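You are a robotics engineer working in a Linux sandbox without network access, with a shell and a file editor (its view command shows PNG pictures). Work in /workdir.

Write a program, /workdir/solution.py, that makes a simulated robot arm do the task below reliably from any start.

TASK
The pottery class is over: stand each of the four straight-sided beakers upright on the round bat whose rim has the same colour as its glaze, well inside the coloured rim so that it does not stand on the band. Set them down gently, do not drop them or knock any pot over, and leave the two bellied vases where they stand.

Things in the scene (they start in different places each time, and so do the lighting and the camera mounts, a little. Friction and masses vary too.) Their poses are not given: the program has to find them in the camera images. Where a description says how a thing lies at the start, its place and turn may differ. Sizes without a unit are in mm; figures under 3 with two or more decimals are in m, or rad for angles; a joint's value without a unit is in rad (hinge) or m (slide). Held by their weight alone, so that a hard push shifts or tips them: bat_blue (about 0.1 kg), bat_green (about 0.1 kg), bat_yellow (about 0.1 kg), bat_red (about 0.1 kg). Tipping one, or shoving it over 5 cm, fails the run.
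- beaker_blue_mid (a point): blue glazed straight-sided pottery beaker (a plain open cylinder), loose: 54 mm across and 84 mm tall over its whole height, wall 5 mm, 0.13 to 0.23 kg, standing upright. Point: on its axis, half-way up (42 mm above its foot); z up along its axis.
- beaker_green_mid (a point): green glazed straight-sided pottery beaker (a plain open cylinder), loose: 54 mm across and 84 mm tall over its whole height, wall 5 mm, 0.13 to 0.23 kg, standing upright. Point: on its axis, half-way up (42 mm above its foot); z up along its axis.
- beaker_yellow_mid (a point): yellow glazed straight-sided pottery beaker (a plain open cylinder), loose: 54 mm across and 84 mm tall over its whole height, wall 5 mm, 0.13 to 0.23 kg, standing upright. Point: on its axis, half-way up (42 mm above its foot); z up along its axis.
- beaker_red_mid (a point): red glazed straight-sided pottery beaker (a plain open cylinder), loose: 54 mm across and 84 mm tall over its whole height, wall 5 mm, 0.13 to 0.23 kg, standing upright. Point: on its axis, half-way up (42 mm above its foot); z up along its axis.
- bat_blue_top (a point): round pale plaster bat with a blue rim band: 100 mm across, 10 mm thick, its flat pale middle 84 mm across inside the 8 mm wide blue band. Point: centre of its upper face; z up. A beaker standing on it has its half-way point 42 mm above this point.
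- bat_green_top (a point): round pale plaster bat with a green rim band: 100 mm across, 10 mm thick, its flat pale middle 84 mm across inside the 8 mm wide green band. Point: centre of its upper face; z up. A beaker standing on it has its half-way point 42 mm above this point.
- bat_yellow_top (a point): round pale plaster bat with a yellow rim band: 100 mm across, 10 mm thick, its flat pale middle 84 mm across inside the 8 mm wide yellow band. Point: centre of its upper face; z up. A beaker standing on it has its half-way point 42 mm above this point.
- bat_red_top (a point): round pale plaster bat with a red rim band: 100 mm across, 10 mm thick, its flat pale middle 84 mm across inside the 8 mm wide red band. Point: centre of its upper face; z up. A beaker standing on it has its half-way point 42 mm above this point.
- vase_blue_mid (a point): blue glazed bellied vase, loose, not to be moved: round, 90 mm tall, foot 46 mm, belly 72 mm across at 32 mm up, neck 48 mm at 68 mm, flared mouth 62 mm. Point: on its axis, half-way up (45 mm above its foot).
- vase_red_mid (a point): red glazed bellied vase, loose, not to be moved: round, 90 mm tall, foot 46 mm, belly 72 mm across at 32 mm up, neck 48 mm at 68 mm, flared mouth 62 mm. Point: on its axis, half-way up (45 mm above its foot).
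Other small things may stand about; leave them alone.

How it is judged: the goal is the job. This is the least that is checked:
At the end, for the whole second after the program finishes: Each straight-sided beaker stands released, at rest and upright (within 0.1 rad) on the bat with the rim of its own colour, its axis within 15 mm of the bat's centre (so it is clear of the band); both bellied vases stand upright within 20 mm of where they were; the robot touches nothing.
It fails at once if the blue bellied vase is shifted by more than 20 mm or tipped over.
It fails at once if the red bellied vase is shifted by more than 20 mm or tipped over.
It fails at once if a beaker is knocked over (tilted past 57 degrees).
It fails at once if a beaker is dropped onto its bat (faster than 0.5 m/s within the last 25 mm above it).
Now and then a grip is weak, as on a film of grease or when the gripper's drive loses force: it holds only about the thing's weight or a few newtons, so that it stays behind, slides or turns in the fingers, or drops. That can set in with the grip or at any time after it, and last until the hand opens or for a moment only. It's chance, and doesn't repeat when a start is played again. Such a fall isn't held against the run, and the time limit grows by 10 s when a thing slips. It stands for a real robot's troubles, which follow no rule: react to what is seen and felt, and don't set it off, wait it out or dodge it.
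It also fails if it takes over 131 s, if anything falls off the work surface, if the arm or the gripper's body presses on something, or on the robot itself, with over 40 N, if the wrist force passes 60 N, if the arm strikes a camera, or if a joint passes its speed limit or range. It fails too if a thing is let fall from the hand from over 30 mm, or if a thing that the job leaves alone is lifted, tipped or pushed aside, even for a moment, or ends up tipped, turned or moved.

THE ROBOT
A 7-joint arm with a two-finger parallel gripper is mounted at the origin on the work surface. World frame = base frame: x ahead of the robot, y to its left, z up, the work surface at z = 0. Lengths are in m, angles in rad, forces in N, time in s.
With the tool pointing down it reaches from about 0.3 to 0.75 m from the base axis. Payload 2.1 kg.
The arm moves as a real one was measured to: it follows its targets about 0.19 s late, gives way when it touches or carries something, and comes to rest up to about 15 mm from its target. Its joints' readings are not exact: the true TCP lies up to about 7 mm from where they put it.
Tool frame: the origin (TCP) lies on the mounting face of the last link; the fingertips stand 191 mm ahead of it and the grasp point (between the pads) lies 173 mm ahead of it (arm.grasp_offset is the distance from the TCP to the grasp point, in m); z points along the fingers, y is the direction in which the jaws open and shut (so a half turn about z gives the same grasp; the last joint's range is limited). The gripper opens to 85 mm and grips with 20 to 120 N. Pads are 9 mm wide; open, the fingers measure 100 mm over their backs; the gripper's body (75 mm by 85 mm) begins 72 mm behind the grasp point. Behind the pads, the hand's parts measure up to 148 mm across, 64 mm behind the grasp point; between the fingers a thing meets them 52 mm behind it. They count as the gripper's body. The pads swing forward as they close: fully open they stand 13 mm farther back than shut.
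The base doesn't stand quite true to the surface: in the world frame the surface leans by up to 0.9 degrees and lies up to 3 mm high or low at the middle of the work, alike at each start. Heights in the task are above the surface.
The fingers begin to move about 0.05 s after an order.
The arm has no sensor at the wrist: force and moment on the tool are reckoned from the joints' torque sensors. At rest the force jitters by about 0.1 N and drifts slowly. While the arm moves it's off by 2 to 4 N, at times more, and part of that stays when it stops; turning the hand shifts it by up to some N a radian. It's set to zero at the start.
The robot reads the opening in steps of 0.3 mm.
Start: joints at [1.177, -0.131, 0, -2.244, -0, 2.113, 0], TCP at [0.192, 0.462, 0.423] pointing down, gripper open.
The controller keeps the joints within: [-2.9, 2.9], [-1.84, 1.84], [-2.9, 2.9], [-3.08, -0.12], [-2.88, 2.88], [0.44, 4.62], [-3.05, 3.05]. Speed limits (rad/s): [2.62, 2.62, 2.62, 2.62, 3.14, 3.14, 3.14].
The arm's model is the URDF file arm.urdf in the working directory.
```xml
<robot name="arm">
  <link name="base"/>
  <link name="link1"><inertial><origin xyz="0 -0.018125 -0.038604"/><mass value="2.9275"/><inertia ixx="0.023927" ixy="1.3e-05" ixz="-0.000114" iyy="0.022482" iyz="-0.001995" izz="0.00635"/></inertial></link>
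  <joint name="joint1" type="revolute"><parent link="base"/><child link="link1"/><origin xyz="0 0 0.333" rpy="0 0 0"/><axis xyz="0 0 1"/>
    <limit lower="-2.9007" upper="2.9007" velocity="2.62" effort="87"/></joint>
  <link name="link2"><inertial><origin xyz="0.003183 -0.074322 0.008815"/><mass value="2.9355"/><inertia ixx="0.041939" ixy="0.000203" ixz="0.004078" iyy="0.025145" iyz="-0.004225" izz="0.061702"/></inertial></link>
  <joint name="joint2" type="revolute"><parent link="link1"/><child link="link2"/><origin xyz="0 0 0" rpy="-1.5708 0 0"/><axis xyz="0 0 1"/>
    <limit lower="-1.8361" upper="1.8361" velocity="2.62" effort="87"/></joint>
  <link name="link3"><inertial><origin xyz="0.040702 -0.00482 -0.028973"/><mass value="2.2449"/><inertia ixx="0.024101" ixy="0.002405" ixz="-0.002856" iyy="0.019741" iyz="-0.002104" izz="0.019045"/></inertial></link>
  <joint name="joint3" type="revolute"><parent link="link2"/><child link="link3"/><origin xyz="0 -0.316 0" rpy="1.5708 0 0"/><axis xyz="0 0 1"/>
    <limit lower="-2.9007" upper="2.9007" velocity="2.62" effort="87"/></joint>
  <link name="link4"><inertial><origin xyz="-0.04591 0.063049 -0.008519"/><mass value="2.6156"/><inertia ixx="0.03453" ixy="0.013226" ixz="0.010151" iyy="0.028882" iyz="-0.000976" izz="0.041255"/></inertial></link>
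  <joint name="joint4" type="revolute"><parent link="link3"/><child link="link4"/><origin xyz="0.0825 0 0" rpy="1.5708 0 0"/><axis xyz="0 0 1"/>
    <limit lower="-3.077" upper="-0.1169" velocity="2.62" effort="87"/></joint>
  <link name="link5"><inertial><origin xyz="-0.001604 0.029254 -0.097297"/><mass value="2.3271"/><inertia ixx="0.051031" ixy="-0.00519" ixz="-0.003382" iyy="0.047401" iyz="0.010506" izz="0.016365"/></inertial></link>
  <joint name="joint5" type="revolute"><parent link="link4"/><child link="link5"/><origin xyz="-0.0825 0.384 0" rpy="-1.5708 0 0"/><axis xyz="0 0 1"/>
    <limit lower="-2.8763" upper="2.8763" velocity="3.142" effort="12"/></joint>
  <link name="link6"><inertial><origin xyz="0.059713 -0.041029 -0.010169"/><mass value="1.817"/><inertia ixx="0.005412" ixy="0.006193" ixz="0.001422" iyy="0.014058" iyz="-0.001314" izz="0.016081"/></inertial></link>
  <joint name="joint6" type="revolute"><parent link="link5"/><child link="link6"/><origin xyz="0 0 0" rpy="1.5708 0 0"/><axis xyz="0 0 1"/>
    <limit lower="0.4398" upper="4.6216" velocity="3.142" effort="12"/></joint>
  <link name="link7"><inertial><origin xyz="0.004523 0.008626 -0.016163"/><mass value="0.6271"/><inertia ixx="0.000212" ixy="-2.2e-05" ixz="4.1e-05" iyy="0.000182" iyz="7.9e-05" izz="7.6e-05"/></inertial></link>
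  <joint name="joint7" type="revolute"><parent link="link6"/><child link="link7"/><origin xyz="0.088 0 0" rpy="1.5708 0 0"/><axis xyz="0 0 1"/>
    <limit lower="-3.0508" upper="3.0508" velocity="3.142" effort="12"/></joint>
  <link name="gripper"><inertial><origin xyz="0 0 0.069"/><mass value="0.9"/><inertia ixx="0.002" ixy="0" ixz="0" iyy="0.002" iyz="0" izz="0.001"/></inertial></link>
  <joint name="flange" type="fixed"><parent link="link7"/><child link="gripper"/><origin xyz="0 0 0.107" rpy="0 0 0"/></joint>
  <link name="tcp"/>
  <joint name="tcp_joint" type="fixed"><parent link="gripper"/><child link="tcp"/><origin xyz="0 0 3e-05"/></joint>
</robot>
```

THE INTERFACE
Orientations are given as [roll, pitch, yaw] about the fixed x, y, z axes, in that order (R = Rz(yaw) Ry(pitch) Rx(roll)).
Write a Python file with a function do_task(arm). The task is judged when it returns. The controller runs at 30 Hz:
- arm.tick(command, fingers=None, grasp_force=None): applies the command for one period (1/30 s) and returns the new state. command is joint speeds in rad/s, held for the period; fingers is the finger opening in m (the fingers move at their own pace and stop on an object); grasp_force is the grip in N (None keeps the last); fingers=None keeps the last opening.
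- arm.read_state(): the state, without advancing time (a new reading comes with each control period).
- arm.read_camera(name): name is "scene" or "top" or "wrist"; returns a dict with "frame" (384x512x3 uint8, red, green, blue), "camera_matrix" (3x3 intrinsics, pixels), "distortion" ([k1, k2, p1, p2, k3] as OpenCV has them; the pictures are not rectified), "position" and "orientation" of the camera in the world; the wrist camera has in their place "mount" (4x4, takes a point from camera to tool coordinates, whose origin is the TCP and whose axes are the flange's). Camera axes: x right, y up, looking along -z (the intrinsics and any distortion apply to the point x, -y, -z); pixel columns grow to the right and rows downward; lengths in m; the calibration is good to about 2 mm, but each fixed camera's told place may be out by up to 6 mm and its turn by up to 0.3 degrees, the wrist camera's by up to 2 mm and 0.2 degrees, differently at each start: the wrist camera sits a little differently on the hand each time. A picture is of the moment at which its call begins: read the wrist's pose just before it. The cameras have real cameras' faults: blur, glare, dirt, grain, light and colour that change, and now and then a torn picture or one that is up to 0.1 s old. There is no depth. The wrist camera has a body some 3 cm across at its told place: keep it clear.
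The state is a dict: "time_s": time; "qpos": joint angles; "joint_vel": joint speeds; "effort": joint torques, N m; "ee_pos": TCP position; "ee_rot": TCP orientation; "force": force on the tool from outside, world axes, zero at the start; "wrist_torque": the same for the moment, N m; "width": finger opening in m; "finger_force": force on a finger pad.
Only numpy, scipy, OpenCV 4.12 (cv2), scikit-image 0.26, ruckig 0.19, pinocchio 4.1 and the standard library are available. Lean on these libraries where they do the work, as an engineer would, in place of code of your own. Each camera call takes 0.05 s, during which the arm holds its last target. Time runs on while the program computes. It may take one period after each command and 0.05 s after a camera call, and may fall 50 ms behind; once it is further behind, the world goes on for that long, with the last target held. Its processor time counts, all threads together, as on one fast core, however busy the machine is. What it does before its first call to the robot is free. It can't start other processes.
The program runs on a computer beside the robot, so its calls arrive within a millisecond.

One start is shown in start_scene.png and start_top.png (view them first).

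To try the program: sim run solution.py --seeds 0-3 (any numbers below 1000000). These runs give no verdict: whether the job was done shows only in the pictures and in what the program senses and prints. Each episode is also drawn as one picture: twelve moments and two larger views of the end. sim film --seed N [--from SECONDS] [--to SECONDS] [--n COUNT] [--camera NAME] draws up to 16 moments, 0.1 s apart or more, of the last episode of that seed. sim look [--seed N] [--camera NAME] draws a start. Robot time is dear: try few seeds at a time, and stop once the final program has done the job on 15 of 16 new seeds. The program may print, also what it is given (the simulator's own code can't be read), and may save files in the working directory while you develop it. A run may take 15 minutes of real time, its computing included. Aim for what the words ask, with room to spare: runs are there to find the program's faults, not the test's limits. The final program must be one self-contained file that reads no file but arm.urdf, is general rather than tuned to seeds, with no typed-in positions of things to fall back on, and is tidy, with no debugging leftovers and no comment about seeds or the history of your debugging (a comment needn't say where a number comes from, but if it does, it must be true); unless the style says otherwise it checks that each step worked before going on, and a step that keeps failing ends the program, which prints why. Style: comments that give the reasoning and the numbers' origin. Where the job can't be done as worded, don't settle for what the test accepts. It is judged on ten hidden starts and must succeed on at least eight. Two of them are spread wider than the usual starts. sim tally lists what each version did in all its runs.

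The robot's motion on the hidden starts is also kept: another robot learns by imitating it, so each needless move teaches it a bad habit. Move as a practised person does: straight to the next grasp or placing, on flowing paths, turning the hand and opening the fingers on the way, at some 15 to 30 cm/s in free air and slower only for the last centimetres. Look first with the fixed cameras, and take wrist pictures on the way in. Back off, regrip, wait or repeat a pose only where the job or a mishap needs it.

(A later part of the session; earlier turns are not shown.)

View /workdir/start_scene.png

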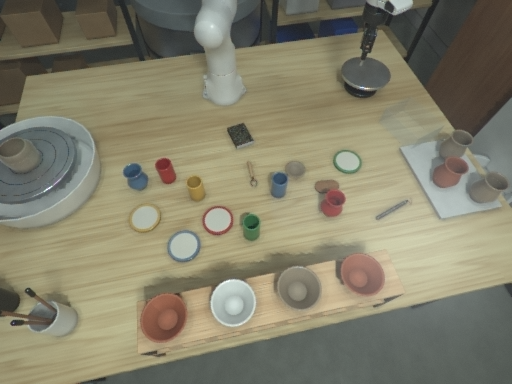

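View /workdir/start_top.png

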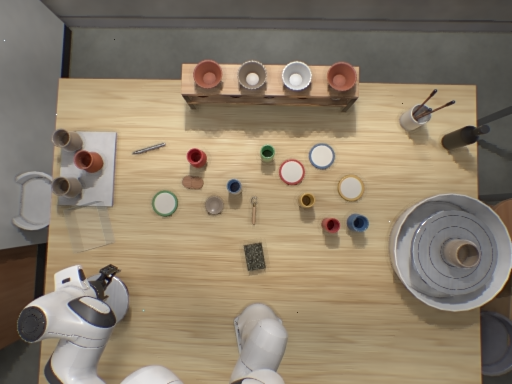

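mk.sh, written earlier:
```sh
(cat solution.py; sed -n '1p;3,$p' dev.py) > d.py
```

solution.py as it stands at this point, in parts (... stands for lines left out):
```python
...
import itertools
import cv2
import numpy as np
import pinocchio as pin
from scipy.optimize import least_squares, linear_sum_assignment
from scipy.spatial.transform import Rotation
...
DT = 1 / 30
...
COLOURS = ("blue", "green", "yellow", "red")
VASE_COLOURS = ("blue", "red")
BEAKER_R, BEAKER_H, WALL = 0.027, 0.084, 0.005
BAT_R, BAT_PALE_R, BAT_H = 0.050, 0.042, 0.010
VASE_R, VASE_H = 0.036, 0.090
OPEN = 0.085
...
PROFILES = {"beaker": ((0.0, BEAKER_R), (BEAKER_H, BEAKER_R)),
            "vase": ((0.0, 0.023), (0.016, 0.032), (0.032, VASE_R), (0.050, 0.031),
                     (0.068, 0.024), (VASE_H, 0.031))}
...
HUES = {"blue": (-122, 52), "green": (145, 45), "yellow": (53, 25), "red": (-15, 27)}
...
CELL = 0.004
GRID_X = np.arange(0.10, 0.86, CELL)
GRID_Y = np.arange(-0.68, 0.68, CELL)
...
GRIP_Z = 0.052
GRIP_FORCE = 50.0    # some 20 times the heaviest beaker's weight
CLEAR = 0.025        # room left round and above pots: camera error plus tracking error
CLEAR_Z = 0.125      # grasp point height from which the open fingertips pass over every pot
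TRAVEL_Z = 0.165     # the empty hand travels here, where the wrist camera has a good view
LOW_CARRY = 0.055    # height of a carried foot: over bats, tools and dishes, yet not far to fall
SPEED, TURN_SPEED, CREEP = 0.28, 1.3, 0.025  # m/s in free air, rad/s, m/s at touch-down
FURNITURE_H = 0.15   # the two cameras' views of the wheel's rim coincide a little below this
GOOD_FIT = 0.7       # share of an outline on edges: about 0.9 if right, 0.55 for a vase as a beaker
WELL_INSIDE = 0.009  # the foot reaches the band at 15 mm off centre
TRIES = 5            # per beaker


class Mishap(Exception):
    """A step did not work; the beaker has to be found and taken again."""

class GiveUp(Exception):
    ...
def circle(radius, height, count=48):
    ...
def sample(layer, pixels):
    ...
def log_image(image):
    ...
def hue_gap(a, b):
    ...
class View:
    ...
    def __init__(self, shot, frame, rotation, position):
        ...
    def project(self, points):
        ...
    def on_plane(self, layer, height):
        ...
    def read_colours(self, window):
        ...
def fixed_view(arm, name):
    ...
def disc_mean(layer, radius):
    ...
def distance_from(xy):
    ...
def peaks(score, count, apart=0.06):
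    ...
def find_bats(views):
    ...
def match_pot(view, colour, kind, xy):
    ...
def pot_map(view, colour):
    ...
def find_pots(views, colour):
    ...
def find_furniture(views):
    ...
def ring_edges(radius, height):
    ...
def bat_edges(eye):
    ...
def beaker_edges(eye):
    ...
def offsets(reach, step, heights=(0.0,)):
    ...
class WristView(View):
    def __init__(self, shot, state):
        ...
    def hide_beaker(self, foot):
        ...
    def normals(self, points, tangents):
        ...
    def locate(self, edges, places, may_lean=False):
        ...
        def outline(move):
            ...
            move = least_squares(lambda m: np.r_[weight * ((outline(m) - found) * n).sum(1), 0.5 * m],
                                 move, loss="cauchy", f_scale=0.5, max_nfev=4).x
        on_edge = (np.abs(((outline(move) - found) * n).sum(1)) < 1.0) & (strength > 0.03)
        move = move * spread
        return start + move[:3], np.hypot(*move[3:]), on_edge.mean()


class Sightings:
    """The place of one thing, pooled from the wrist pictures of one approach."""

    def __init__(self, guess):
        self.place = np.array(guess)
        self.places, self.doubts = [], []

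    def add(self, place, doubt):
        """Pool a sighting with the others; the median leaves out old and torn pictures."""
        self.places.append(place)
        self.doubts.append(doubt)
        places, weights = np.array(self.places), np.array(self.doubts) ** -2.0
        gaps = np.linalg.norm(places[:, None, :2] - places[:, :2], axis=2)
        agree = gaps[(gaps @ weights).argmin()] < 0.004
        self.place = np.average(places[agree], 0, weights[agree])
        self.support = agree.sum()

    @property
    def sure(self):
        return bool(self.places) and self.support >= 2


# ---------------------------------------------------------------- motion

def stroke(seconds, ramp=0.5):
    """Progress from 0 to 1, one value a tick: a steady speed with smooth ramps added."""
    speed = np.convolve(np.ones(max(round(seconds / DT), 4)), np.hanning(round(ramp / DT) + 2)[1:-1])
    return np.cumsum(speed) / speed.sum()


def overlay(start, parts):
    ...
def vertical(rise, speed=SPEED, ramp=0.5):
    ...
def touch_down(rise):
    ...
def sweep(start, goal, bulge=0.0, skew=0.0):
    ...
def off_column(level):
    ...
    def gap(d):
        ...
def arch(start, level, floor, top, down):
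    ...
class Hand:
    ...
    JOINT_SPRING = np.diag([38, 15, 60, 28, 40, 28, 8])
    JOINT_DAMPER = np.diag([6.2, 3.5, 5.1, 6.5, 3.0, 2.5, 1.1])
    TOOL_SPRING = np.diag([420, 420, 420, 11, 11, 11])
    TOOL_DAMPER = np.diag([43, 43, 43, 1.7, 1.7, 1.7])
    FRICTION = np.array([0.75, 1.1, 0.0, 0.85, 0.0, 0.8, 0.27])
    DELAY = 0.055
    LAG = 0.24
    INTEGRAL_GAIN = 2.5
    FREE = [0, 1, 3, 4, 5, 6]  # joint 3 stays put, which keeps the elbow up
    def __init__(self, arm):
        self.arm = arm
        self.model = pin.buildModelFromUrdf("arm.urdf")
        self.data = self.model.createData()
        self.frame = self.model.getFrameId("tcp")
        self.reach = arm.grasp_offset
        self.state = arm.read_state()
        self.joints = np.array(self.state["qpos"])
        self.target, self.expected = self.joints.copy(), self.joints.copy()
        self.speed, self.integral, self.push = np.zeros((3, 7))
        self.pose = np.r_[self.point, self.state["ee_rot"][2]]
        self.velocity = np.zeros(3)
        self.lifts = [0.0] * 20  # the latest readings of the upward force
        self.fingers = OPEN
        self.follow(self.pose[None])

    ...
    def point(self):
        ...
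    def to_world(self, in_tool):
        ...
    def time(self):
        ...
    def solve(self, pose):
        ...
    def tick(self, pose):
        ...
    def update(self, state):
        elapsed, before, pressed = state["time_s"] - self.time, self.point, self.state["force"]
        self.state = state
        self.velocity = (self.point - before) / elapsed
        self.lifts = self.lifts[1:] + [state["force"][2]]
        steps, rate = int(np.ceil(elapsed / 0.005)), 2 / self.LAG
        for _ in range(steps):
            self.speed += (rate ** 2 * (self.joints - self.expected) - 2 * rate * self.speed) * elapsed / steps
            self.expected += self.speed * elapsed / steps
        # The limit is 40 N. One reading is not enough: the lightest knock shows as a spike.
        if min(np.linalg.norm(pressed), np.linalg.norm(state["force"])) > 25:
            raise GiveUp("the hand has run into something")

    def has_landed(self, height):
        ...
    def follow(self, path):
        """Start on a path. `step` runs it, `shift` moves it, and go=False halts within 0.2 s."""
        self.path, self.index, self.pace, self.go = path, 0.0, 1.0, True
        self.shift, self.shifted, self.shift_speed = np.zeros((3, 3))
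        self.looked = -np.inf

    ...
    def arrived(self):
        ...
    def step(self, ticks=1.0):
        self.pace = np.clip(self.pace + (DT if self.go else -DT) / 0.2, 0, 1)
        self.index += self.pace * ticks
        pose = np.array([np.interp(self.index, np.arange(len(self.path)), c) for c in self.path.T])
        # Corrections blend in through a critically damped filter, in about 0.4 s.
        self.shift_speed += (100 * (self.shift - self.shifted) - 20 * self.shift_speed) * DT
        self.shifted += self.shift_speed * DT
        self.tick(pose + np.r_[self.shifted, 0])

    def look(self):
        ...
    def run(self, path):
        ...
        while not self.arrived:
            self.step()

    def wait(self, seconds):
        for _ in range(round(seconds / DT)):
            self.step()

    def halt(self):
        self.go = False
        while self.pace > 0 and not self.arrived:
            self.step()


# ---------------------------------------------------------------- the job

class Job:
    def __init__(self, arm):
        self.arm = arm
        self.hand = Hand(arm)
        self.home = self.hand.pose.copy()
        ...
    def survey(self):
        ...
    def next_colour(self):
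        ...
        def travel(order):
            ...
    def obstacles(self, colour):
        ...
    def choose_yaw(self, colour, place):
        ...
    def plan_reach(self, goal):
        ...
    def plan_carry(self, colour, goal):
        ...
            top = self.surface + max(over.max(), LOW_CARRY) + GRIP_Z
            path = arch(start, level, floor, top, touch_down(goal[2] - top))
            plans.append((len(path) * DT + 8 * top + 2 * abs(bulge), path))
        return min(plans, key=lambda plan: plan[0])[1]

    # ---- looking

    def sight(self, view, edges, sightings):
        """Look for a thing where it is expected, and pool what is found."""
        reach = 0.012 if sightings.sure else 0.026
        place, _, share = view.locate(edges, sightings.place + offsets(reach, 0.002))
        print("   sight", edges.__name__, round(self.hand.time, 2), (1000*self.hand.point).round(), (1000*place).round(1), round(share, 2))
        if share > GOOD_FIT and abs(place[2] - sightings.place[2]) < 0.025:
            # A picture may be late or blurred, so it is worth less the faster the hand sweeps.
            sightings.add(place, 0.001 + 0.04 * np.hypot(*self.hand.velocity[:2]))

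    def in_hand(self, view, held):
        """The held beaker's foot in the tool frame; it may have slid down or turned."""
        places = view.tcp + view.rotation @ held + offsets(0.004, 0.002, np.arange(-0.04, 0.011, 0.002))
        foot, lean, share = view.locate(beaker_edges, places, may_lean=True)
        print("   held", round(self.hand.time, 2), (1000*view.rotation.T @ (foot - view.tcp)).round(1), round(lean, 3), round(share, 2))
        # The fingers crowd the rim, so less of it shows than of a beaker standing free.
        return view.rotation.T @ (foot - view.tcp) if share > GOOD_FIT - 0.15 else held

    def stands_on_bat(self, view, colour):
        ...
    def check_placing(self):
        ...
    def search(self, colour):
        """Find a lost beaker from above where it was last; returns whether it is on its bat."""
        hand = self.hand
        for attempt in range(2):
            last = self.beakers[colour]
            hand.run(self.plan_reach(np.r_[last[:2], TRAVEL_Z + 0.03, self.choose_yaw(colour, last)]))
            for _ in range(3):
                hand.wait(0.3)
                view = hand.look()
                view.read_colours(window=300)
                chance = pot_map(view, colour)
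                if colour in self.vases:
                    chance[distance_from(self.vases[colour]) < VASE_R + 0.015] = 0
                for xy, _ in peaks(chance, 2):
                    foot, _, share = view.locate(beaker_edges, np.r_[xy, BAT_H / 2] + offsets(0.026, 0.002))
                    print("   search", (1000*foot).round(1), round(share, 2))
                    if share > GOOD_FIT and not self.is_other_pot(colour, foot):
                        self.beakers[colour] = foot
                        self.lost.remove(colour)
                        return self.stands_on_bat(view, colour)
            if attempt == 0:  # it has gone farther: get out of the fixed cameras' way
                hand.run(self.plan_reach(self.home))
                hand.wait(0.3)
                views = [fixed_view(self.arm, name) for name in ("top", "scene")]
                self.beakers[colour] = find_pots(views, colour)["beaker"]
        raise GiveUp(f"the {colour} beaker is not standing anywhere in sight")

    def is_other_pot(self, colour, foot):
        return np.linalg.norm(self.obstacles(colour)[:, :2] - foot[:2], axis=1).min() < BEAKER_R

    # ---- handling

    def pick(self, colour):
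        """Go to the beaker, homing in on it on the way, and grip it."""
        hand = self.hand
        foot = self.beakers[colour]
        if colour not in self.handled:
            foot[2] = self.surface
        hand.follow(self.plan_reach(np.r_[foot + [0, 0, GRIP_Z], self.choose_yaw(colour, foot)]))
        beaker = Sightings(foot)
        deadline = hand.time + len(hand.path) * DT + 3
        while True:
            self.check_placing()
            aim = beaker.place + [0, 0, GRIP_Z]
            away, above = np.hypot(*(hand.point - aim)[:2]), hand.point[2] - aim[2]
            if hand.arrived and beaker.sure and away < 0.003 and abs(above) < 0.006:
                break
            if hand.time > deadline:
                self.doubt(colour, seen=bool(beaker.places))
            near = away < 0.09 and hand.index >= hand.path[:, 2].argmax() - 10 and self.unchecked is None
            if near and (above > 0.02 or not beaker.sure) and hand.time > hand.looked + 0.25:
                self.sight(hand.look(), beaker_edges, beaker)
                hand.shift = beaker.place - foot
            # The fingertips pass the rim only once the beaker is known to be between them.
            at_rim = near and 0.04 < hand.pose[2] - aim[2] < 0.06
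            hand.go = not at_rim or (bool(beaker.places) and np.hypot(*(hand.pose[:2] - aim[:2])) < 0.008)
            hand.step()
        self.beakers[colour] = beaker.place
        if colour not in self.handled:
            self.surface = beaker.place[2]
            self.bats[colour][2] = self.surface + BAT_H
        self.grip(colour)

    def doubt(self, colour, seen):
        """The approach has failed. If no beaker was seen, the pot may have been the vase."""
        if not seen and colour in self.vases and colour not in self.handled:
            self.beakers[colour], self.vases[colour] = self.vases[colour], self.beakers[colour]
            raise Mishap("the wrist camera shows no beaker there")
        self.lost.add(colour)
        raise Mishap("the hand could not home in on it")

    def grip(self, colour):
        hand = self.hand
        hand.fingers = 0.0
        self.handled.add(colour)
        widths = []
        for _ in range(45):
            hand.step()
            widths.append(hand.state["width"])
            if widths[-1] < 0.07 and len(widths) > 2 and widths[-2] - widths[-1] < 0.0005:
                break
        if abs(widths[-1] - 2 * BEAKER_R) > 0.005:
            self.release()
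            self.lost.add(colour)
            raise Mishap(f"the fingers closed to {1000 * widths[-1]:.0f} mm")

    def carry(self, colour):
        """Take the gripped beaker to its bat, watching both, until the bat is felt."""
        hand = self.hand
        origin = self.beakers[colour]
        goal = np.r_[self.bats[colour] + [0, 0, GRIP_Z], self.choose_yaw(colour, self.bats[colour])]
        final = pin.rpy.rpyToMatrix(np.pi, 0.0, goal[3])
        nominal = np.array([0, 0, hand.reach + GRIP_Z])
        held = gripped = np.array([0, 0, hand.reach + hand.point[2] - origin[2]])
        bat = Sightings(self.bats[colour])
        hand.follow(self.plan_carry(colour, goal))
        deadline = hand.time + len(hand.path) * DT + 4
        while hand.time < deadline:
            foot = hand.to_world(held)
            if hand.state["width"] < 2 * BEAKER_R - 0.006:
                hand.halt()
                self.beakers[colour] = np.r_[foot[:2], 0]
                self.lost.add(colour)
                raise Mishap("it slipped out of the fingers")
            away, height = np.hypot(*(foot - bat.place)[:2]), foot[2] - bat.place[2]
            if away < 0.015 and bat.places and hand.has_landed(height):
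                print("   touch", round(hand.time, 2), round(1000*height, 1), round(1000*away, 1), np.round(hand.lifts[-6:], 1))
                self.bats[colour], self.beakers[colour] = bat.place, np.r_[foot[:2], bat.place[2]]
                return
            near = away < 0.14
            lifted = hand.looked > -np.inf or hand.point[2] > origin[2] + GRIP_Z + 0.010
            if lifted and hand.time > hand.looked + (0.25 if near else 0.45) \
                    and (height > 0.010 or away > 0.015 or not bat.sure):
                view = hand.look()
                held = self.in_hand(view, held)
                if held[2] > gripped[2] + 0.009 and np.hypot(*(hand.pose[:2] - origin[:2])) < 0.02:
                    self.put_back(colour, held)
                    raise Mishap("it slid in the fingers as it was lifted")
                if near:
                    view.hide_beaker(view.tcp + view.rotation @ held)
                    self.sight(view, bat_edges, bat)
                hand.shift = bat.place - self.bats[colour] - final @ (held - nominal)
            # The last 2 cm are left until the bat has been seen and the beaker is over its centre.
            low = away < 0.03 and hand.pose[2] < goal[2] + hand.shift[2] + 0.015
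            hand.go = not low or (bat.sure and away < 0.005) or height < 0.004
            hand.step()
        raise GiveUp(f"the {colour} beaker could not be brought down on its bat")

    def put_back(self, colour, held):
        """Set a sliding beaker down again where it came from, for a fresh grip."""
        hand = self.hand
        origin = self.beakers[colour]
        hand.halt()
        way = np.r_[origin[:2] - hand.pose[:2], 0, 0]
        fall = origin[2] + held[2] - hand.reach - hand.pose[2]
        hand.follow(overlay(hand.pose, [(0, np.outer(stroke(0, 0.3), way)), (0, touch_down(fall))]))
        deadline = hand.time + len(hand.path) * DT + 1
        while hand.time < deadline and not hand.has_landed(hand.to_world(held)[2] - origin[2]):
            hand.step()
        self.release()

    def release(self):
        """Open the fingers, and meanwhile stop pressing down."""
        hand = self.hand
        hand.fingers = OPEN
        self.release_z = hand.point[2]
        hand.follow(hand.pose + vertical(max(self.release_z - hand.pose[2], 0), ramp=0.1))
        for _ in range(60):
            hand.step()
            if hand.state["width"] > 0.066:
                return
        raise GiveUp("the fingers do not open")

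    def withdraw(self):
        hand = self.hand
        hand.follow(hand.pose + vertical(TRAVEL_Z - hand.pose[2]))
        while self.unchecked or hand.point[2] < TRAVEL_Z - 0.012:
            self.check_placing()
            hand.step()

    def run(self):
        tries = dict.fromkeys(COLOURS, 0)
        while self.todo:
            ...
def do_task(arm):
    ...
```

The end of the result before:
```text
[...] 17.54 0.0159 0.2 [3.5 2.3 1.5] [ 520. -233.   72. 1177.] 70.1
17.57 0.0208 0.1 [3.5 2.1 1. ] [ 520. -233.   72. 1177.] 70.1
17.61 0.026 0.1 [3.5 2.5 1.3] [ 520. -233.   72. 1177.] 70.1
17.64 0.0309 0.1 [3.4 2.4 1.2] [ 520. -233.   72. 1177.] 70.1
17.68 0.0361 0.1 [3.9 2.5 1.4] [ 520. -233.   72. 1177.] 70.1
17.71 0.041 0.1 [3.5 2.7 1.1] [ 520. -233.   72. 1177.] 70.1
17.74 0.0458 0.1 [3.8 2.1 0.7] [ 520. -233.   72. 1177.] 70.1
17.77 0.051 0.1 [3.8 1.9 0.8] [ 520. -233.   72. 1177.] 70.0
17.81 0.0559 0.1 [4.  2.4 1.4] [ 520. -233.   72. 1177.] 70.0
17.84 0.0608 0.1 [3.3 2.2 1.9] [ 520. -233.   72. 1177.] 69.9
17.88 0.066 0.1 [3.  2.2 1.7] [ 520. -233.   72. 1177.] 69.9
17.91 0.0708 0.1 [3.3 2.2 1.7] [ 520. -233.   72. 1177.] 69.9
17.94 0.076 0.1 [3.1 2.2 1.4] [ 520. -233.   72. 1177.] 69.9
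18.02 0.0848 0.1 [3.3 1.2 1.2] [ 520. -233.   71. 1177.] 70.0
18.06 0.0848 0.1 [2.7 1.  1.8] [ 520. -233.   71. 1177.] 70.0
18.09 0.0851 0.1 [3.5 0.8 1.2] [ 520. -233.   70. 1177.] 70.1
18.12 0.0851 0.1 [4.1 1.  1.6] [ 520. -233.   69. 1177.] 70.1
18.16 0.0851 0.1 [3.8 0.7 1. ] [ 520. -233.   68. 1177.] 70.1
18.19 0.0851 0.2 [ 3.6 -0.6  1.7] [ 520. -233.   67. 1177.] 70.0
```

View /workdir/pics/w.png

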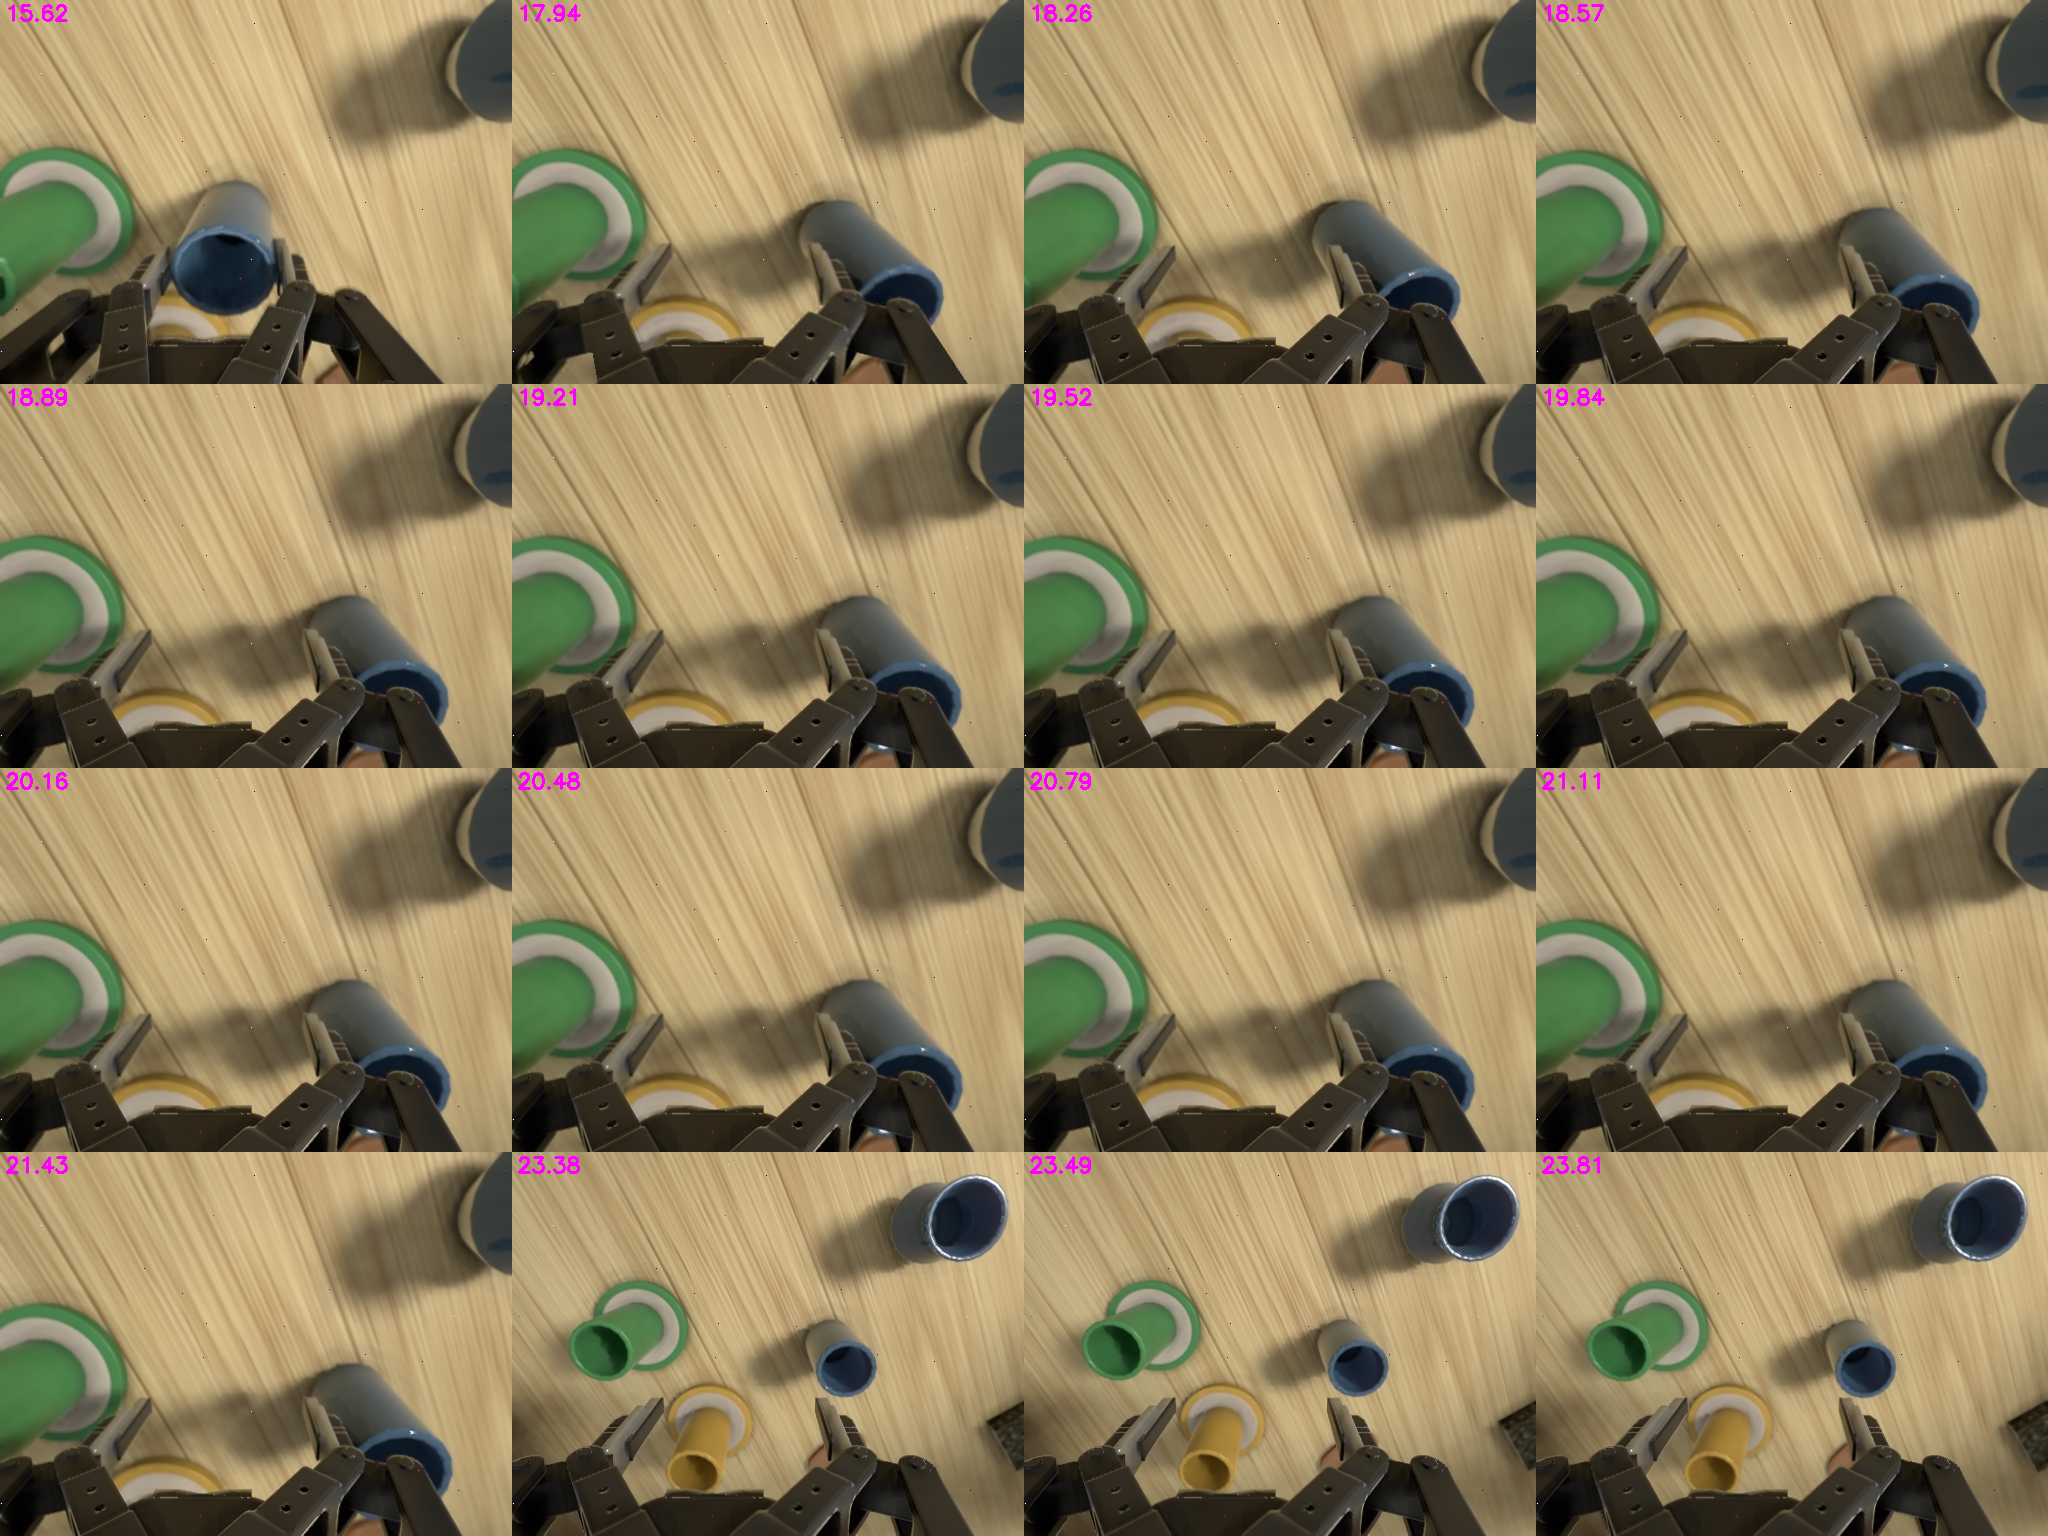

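```bash
cd /workdir; python3 - <<'E'
s=open('solution.py').read()
a=s.index('    def pick(self'); b=s.index('    def doubt(')
s=s[:a]+'''    def pick(self, colour):
        """Go to the beaker, homing in on it on the way, and grip it."""
        hand = self.hand
        foot = self.beakers[colour]
        if colour not in self.handled:
            foot[2] = self.surface
        hand.follow(self.plan_reach(np.r_[foot + [0, 0, GRIP_Z], self.choose_yaw(colour, foot)]))
        summit = hand.path[:, 2].argmax()
        # A beaker that has fallen may lean on something; a vase must not pass for a new one.
        beaker = Sightings(foot, beaker_edges, POOR_FIT if colour in self.handled else GOOD_FIT)
        deadline = hand.time + len(hand.path) * DT + 2.5
        while True:
            self.check_placing()
            aim = beaker.place + [0, 0, GRIP_Z]
            away, above = np.hypot(*(hand.point - aim)[:2]), hand.point[2] - aim[2]
            if hand.arrived and beaker.sure and away < 0.003 and abs(above) < 0.006:
                break
            if hand.time > deadline:
                self.doubt(colour, beaker.seen)
            if away < 0.12 and hand.index > summit - 10 and self.unchecked is None \\
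                    and (above > 0.02 or not beaker.sure) and hand.time > hand.looked + 0.25:
                beaker.update(hand.look(), hand.velocity)
                hand.shift = beaker.place - foot
            # The fingertips go down past the rim only once the beaker is known to be between them.
            low = hand.index >= summit and hand.pose[2] < aim[2] + 0.075
            hand.pace = float(not low or (beaker.seen and np.hypot(*(hand.shift - hand.shifted)[:2]) < 0.012))
            hand.step()
        self.beakers[colour] = beaker.place
        if colour not in self.handled:
            self.surface = beaker.place[2]
            self.bats[colour][2] = self.surface + BAT_H
        self.grip(colour)

'''+s[b:]
a=s.index('    def carry(self'); b=s.index('    def release(')
s=s[:a]+'''    def carry(self, colour):
        """Take the gripped beaker to its bat, watching both, until the bat is felt."""
        hand = self.hand
        origin = self.beakers[colour]
        goal = np.r_[self.bats[colour] + [0, 0, GRIP_Z], self.choose_yaw(colour, self.bats[colour])]
        final = pin.rpy.rpyToMatrix(np.pi, 0.0, goal[3])
        nominal = np.array([0, 0, hand.reach + GRIP_Z])  # like `held`, the foot in the tool frame
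        held = gripped = np.array([0, 0, hand.reach + hand.point[2] - origin[2]])
        bat = Sightings(self.bats[colour], bat_edges, GOOD_FIT)
        hand.follow(self.plan_carry(colour, goal))
        deadline = hand.time + 2 * len(hand.path) * DT + 4
        while hand.time < deadline:
            self.check_hold(colour, held)
            foot = hand.to_world(held)
            away, height = np.hypot(*(foot - bat.place)[:2]), foot[2] - bat.place[2]
            if away < 0.015 and bat.seen and hand.has_landed(height):
                print("   touch", round(hand.time, 2), round(1000*height, 1), round(1000*away, 1), np.round(hand.lifts[-6:], 1))
                self.bats[colour], self.beakers[colour] = bat.place, np.r_[foot[:2], bat.place[2]]
                return
            # The first picture comes a centimetre into the lift, to see that the beaker follows.
            lifted = hand.looked > -np.inf or foot[2] > origin[2] + 0.008
            near, slipping = away < 0.14, hand.grip_is_weak or held[2] > gripped[2] + 0.008
            if lifted and hand.time > hand.looked + (0.25 if near or slipping else 0.45) \\
                    and (height > 0.010 or away > 0.015 or not bat.sure):
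                view = hand.look()
                held = self.in_hand(view, held)
                slipping |= held[2] > gripped[2] + 0.008
                if near:
                    view.hide_beaker(view.tcp + view.rotation @ held)
                    bat.update(view, hand.velocity)
                # This also raises the hand by as much as the beaker has slid down.
                hand.shift = bat.place - self.bats[colour] - final @ (held - nominal)
            if slipping and away > 0.03 and np.hypot(*(foot - origin)[:2]) < 0.012:
                self.put_back(colour, held)
                raise Mishap("the grip gave way as it was lifted")
            # The last 15 mm are left until the bat has been seen and the beaker is over it.
            low = away < 0.03 and hand.pose[2] < goal[2] + hand.shift[2] + 0.015
            if low and not (bat.seen and away < 0.007) and height > 0.004:
                hand.pace = 0.0
            else:  # a beaker that drops at half speed is unlikely to topple as it lands
                hand.pace = 0.5 if slipping and away > 0.03 else 1.0
            hand.step()
        raise GiveUp(f"the {colour} beaker could not be brought down on its bat")

    def check_hold(self, colour, held):
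        """Fingers that close further have lost the beaker. They open at once, while above it."""
        hand = self.hand
        if hand.state["width"] < 2 * BEAKER_R - 0.006:
            self.beakers[colour] = np.r_[hand.to_world(held)[:2], self.surface]
            self.lost.add(colour)
            hand.fingers = OPEN
            hand.brake(max(hand.pose[2], hand.point[2]))
            raise Mishap("it slipped out of the fingers")

    def put_back(self, colour, held):
        """Let go of a slipping beaker where it came from, for a fresh grip."""
        hand = self.hand
        origin = self.beakers[colour]
        if hand.to_world(held)[2] > origin[2] + 0.006:
            fall = origin[2] + held[2] - hand.reach - hand.point[2]
            back = hand.plan_stop(np.r_[origin[:2], hand.point[2]])
            hand.follow(np.vstack([back, back[-1] + touch_down(fall)]))
            deadline = hand.time + len(hand.path) * DT + 1
            while hand.time < deadline and not hand.has_landed(hand.to_world(held)[2] - origin[2]):
                self.check_hold(colour, held)
                hand.step()
        else:  # it has not left the table
            hand.fingers = OPEN
            hand.run(hand.plan_stop(np.r_[origin[:2], hand.point[2]]))
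        self.release()

'''+s[b:]
a=s.index('    def sight(self'); b=s.index('    def in_hand(')
s=s[:a]+s[b:]
s=s.replace('''        # The fingers crowd the rim, so less of it shows than of a beaker standing free.
        return view.rotation.T @ (foot - view.tcp) if share > GOOD_FIT - 0.15 else held''','''        return view.rotation.T @ (foot - view.tcp) if share > POOR_FIT else held''')
s=s.replace("if share > GOOD_FIT and not self.is_other_pot","if share > POOR_FIT and not self.is_other_pot")
s=s.replace('''WELL_INSIDE =''','''POOR_FIT = 0.6       # will do for a beaker that leans or is crowded by the fingers
WELL_INSIDE =''')
a=s.index('class Sightings'); b=s.index('# ---------------------------------------------------------------- motion')
s=s[:a]+'''class Sightings:
    """The place of one thing, pooled from the wrist pictures of one approach."""

    def __init__(self, guess, edges, least_fit):
        self.place, self.edges, self.least_fit = np.array(guess), edges, least_fit
        self.places, self.weights = [], []
        self.seen = self.sure = False

    def update(self, view, velocity):
        """Look for the thing where it is expected, and pool what is found."""
        place, _, share = view.locate(self.edges, self.place + offsets(0.012 if self.sure else 0.026, 0.002))
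        print("   sight", self.edges.__name__, (1000*(view.tcp-[0,0,.173])).round(), (1000*place).round(1), round(share, 2))
        if share < self.least_fit or abs(place[2] - self.place[2]) > 0.025:
            return
        # A picture may be late or blurred, so it is worth less the faster the hand sweeps.
        self.places.append(place)
        self.weights.append((0.001 + 0.04 * np.hypot(*velocity[:2])) ** -2)
        places, weights = np.array(self.places), np.array(self.weights)
        gaps = np.linalg.norm(places[:, None, :2] - places[:, :2], axis=2)
        agree = gaps[(gaps @ weights).argmin()] < 0.004  # with the weighted median
        self.place = np.average(places[agree], 0, weights[agree])
        self.seen, self.sure = True, agree.sum() >= 2


'''+s[b:]
s=s.replace('''`shift` moves it, and go=False halts within 0.2 s."""
        self.path, self.index, self.pace, self.go = path, 0.0, 1.0, True''','''`shift` moves it, and `pace` slows or halts it."""
        self.path, self.index, self.pace, self.paced = path, 0.0, 1.0, 1.0''')
s=s.replace('''        self.pace = np.clip(self.pace + (DT if self.go else -DT) / 0.2, 0, 1)
        self.index += self.pace * ticks''','''        self.paced += np.clip(self.pace - self.paced, -DT / 0.2, DT / 0.2)
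        self.index += self.paced * ticks''')
a=s.index('    def halt(self)'); b=s.index('# ---------------------------------------------------------------- the job')
s=s[:a]+'''    def plan_stop(self, point):
        """A quick stop at a point near the hand, which is some way behind its path."""
        return self.pose + np.outer(stroke(0, 0.1), np.r_[point - self.pose[:3], 0])

    def brake(self, height):
        self.run(self.plan_stop(np.r_[self.pose[:2], height]))


'''+s[b:]
s=s.replace('''            hand.brake(max(hand.pose[2], hand.point[2]))
''','''            hand.run(hand.plan_stop(np.r_[hand.pose[:2], max(hand.pose[2], hand.point[2])]))
''').replace('''    def brake(self, height):
        self.run(self.plan_stop(np.r_[self.pose[:2], height]))

''','')
s=s.replace('''        self.fingers = OPEN
        self.follow''','''        self.fingers, self.grip_is_weak = OPEN, False
        self.follow''')
s=s.replace('''        elapsed, before, pressed = state["time_s"] - self.time, self.point, self.state["force"]
        self.state = state
''','''        elapsed, before, last = state["time_s"] - self.time, self.point, self.state
        self.state = state
        self.grip_is_weak = max(last["finger_force"], state["finger_force"]) < 0.4 * GRIP_FORCE
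''').replace("np.linalg.norm(pressed)",'np.linalg.norm(last["force"])')
s=s.replace("widths[-2] - widths[-1] < 0.0005:","widths[-2] - widths[-1] < 0.0005:")
open('solution.py','w').write(s)
E
python3 - <<'E'
import pickle,glob,numpy as np
for f in sorted(glob.glob('/workdir/data/r_168*'))[:4]:
    log,_=pickle.load(open(f,'rb')); w=np.array([(l[2]['width']*1000,l[2]['finger_force']) for l in log])
    for i in np.where((w[1:,0]<58)&(w[:-1,0]>=58))[0]: print(w[i:i+6].round(1).tolist())
E
```

```text
[[59.1, 0.0], [54.0, 0.2], [51.7, 53.9], [51.7, 53.9], [51.7, 53.9], [51.7, 53.9]]
[[59.1, 0.0], [54.3, 6.5], [53.0, 53.2], [53.0, 53.2], [53.0, 53.2], [53.0, 53.8]]
[[59.1, 0.0], [54.3, 16.0], [53.3, 53.6], [53.3, 53.6], [53.3, 53.6], [53.3, 54.2]]
[[59.1, 0.0], [54.3, 1.7], [51.7, 53.6], [51.7, 53.6], [51.7, 53.6], [51.7, 55.1]]
[[59.1, 0.3], [54.0, 0.4], [51.7, 54.7], [51.7, 54.7], [51.7, 54.7], [51.7, 54.7]]
[[59.1, 0.2], [54.0, 0.4], [51.7, 53.3], [51.7, 53.3], [51.7, 53.3], [51.7, 54.1]]
[[59.1, 0.2], [54.3, 22.6], [53.3, 54.3], [53.3, 54.3], [53.3, 54.3], [53.3, 54.3]]
[[59.1, 0.0], [54.0, 0.3], [51.7, 53.7], [51.7, 53.8], [51.7, 53.8], [51.7, 54.3]]
[[59.1, 0.1], [54.3, 21.2], [53.3, 54.3], [53.3, 54.3], [53.3, 54.3], [53.3, 54.3]]
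[[59.1, 1.0], [54.3, 24.6], [53.6, 53.4], [53.6, 53.4], [53.6, 53.4], [53.6, 53.6]]
[[59.1, 0.4], [54.3, 8.1], [53.0, 53.3], [53.0, 53.3], [53.0, 53.3], [53.0, 53.8]]
[[59.1, 0.0], [54.3, 24.9], [53.6, 53.8], [53.6, 53.8], [53.6, 53.8], [53.6, 54.7]]
[[59.1, 0.0], [54.0, 1.4], [52.6, 53.1], [52.6, 53.2], [52.6, 53.2], [52.6, 53.2]]
[[59.1, 0.0], [54.3, 2.4], [52.0, 52.7], [52.0, 52.8], [52.0, 52.8], [52.0, 52.8]]
[[59.1, 0.5], [54.3, 24.7], [53.6, 53.9], [53.6, 53.9], [53.6, 53.9], [53.6, 54.3]]
[[59.1, 0.0], [54.0, 0.0], [51.7, 53.4], [51.7, 53.4], [51.7, 53.4], [51.7, 55.3]]
[[59.1, 0.1], [54.0, 0.2], [51.7, 54.0], [51.7, 54.1], [51.7, 54.1], [51.7, 54.3]]
```

```bash
cd /workdir; cat > inj.py <<'E'
_t0=Rec.tick
def _tick(s,c,fingers=None,grasp_force=None):
    if not hasattr(s,'n'): s.n=0; s.since=None; s.prev=1; s.fault=None
    gripping=fingers==0 and s.st['finger_force']>30
    if gripping and s.since is None: s.n+=1; s.since=s.st['time_s']; s.z0=s.st['ee_pos'][2]
    if fingers!=0: s.since=None
    fake=False
    if s.since is not None and s.n in PLAN:
        kind,t=PLAN[s.n]; age=s.st['time_s']-s.since
        if kind in('stay','weak') and age>t and s.st['ee_pos'][2]-s.z0<.046: fake=True
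        if kind=='drop' and t<age<t+.25: fake=True
    st=_t0(s,c,.058 if fake else fingers,grasp_force)
    if fake: st=dict(st,width=.053,finger_force=8. if kind=='weak' else 53.)
    return st
Rec.tick=_tick
E
sh mk.sh; (cat d.py inj.py; echo "PLAN={1:('stay',0),3:('weak',.15),5:('drop',1.3),7:('drop',1.0)}") > di.py; sim run di.py --seeds 7-8 > o2.txt; grep -vE "sight|held" o2.txt
```

```text
seed 7: ran (33.82 s, 0.28 s of it while the program computed)
  peaks (forces smoothed over 0.04 s; joint_speed as a share of its limit): {'wrist_N': 9.93, 'joint_speed': 0.45}
  printed:
    The yellow beaker, at 5.8 s: the grip gave way as it was lifted.
       touch 9.2 1.4 1.9 [ 0.6 -1.6 -1.6 -0.1 30.6  1.1]
       check yellow [ 3.2 -1.3 -1.6] 0.012 0.84 1.0
    The yellow beaker stands 3.5 mm from the centre of its bat.
    The green beaker, at 12.7 s: the grip gave way as it was lifted.
       touch 17.23 -0.7 2.6 [ 1.4 -0.8  6.7  1.   5.6  5.1]
       check green [ 2.5  1.6 -3.8] 0.01 0.93 0.94
    The green beaker stands 2.9 mm from the centre of its bat.
    The red beaker, at 22.1 s: it slipped out of the fingers.
       search [544.9 -64.    5.1] 0.45
       search [558.6 -38.2   9.2] 0.35
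       search [545.7 -64.    0.7] 0.45
       search [559.9 -37.8   8. ] 0.38
       search [545.6 -62.9   2.2] 0.44
       search [559.3 -38.    8.7] 0.38
       search [545.6 -74.2   4.4] 0.54
       search [567.2 -35.2 -15.6] 0.44
       search [549.7 -68.8   2.3] 0.48
       search [567.2 -35.  -16. ] 0.45
       search [549.8 -69.1   1.6] 0.48
       search [566.5 -35.8 -13.6] 0.46
    log data/r_17075694.pkl
seed 8: ran (44.58 s, 0.2 s of it while the program computed)
  peaks (forces smoothed over 0.04 s; joint_speed as a share of its limit): {'wrist_N': 12.16, 'joint_speed': 0.45}
  printed:
    The green beaker, at 4.7 s: it slipped out of the fingers.
       search [608.  312.1   3.1] 0.92
       check green [130.6 452.6 -11.7] 0.028 0.95 0.0
       touch 11.37 -1.5 0.5 [-1.  -1.7 -1.8 -1.2 26.4 -1.2]
       check green [ 0.7 -0.9 -2.6] 0.013 0.95 1.0
    The green beaker stands 1.1 mm from the centre of its bat.
    The red beaker, at 14.1 s: the grip gave way as it was lifted.
       touch 18.02 -1.7 1.1 [-0.5 -0.3 -1.7 -0.7  2.6  2.7]
       check red [-0.5 -0.7 -3.4] 0.012 0.95 1.0
    The red beaker stands 0.9 mm from the centre of its bat.
    The blue beaker, at 23.9 s: it slipped out of the fingers.
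       search [556.7  73.2   3.6] 0.97
       check blue [-53.1 328.8 -11.3] 0.015 0.95 0.0
       touch 30.98 -1.1 1.5 [-1.2 -0.9 -0.8 -1.7 15.2 -1.5]
       check blue [ 2.  -1.5 -3.8] 0.005 0.93 0.95
    The blue beaker stands 2.5 mm from the centre of its bat.
    The yellow beaker, at 35.7 s: it slipped out of the fingers.
       search [575.7 -76.7   3.5] 0.98
       check yellow [149.5 329.  -25.1] 0.015 0.98 1.0
       touch 42.33 -2.6 0.3 [-0.9 -0.2  0.7 -1.8 18.1  1.7]
       check yellow [ 0.2 -0.2 -3.3] 0.014 0.98 1.0
    The yellow beaker stands 0.3 mm from the centre of its bat.
    All four beakers stand on their bats.
    log data/r_17099515.pkl
seed 7 drawn, picture: /workdir/pics/film_31_7.png
seed 8 drawn, picture: /workdir/pics/film_31_8.png
2 run
```

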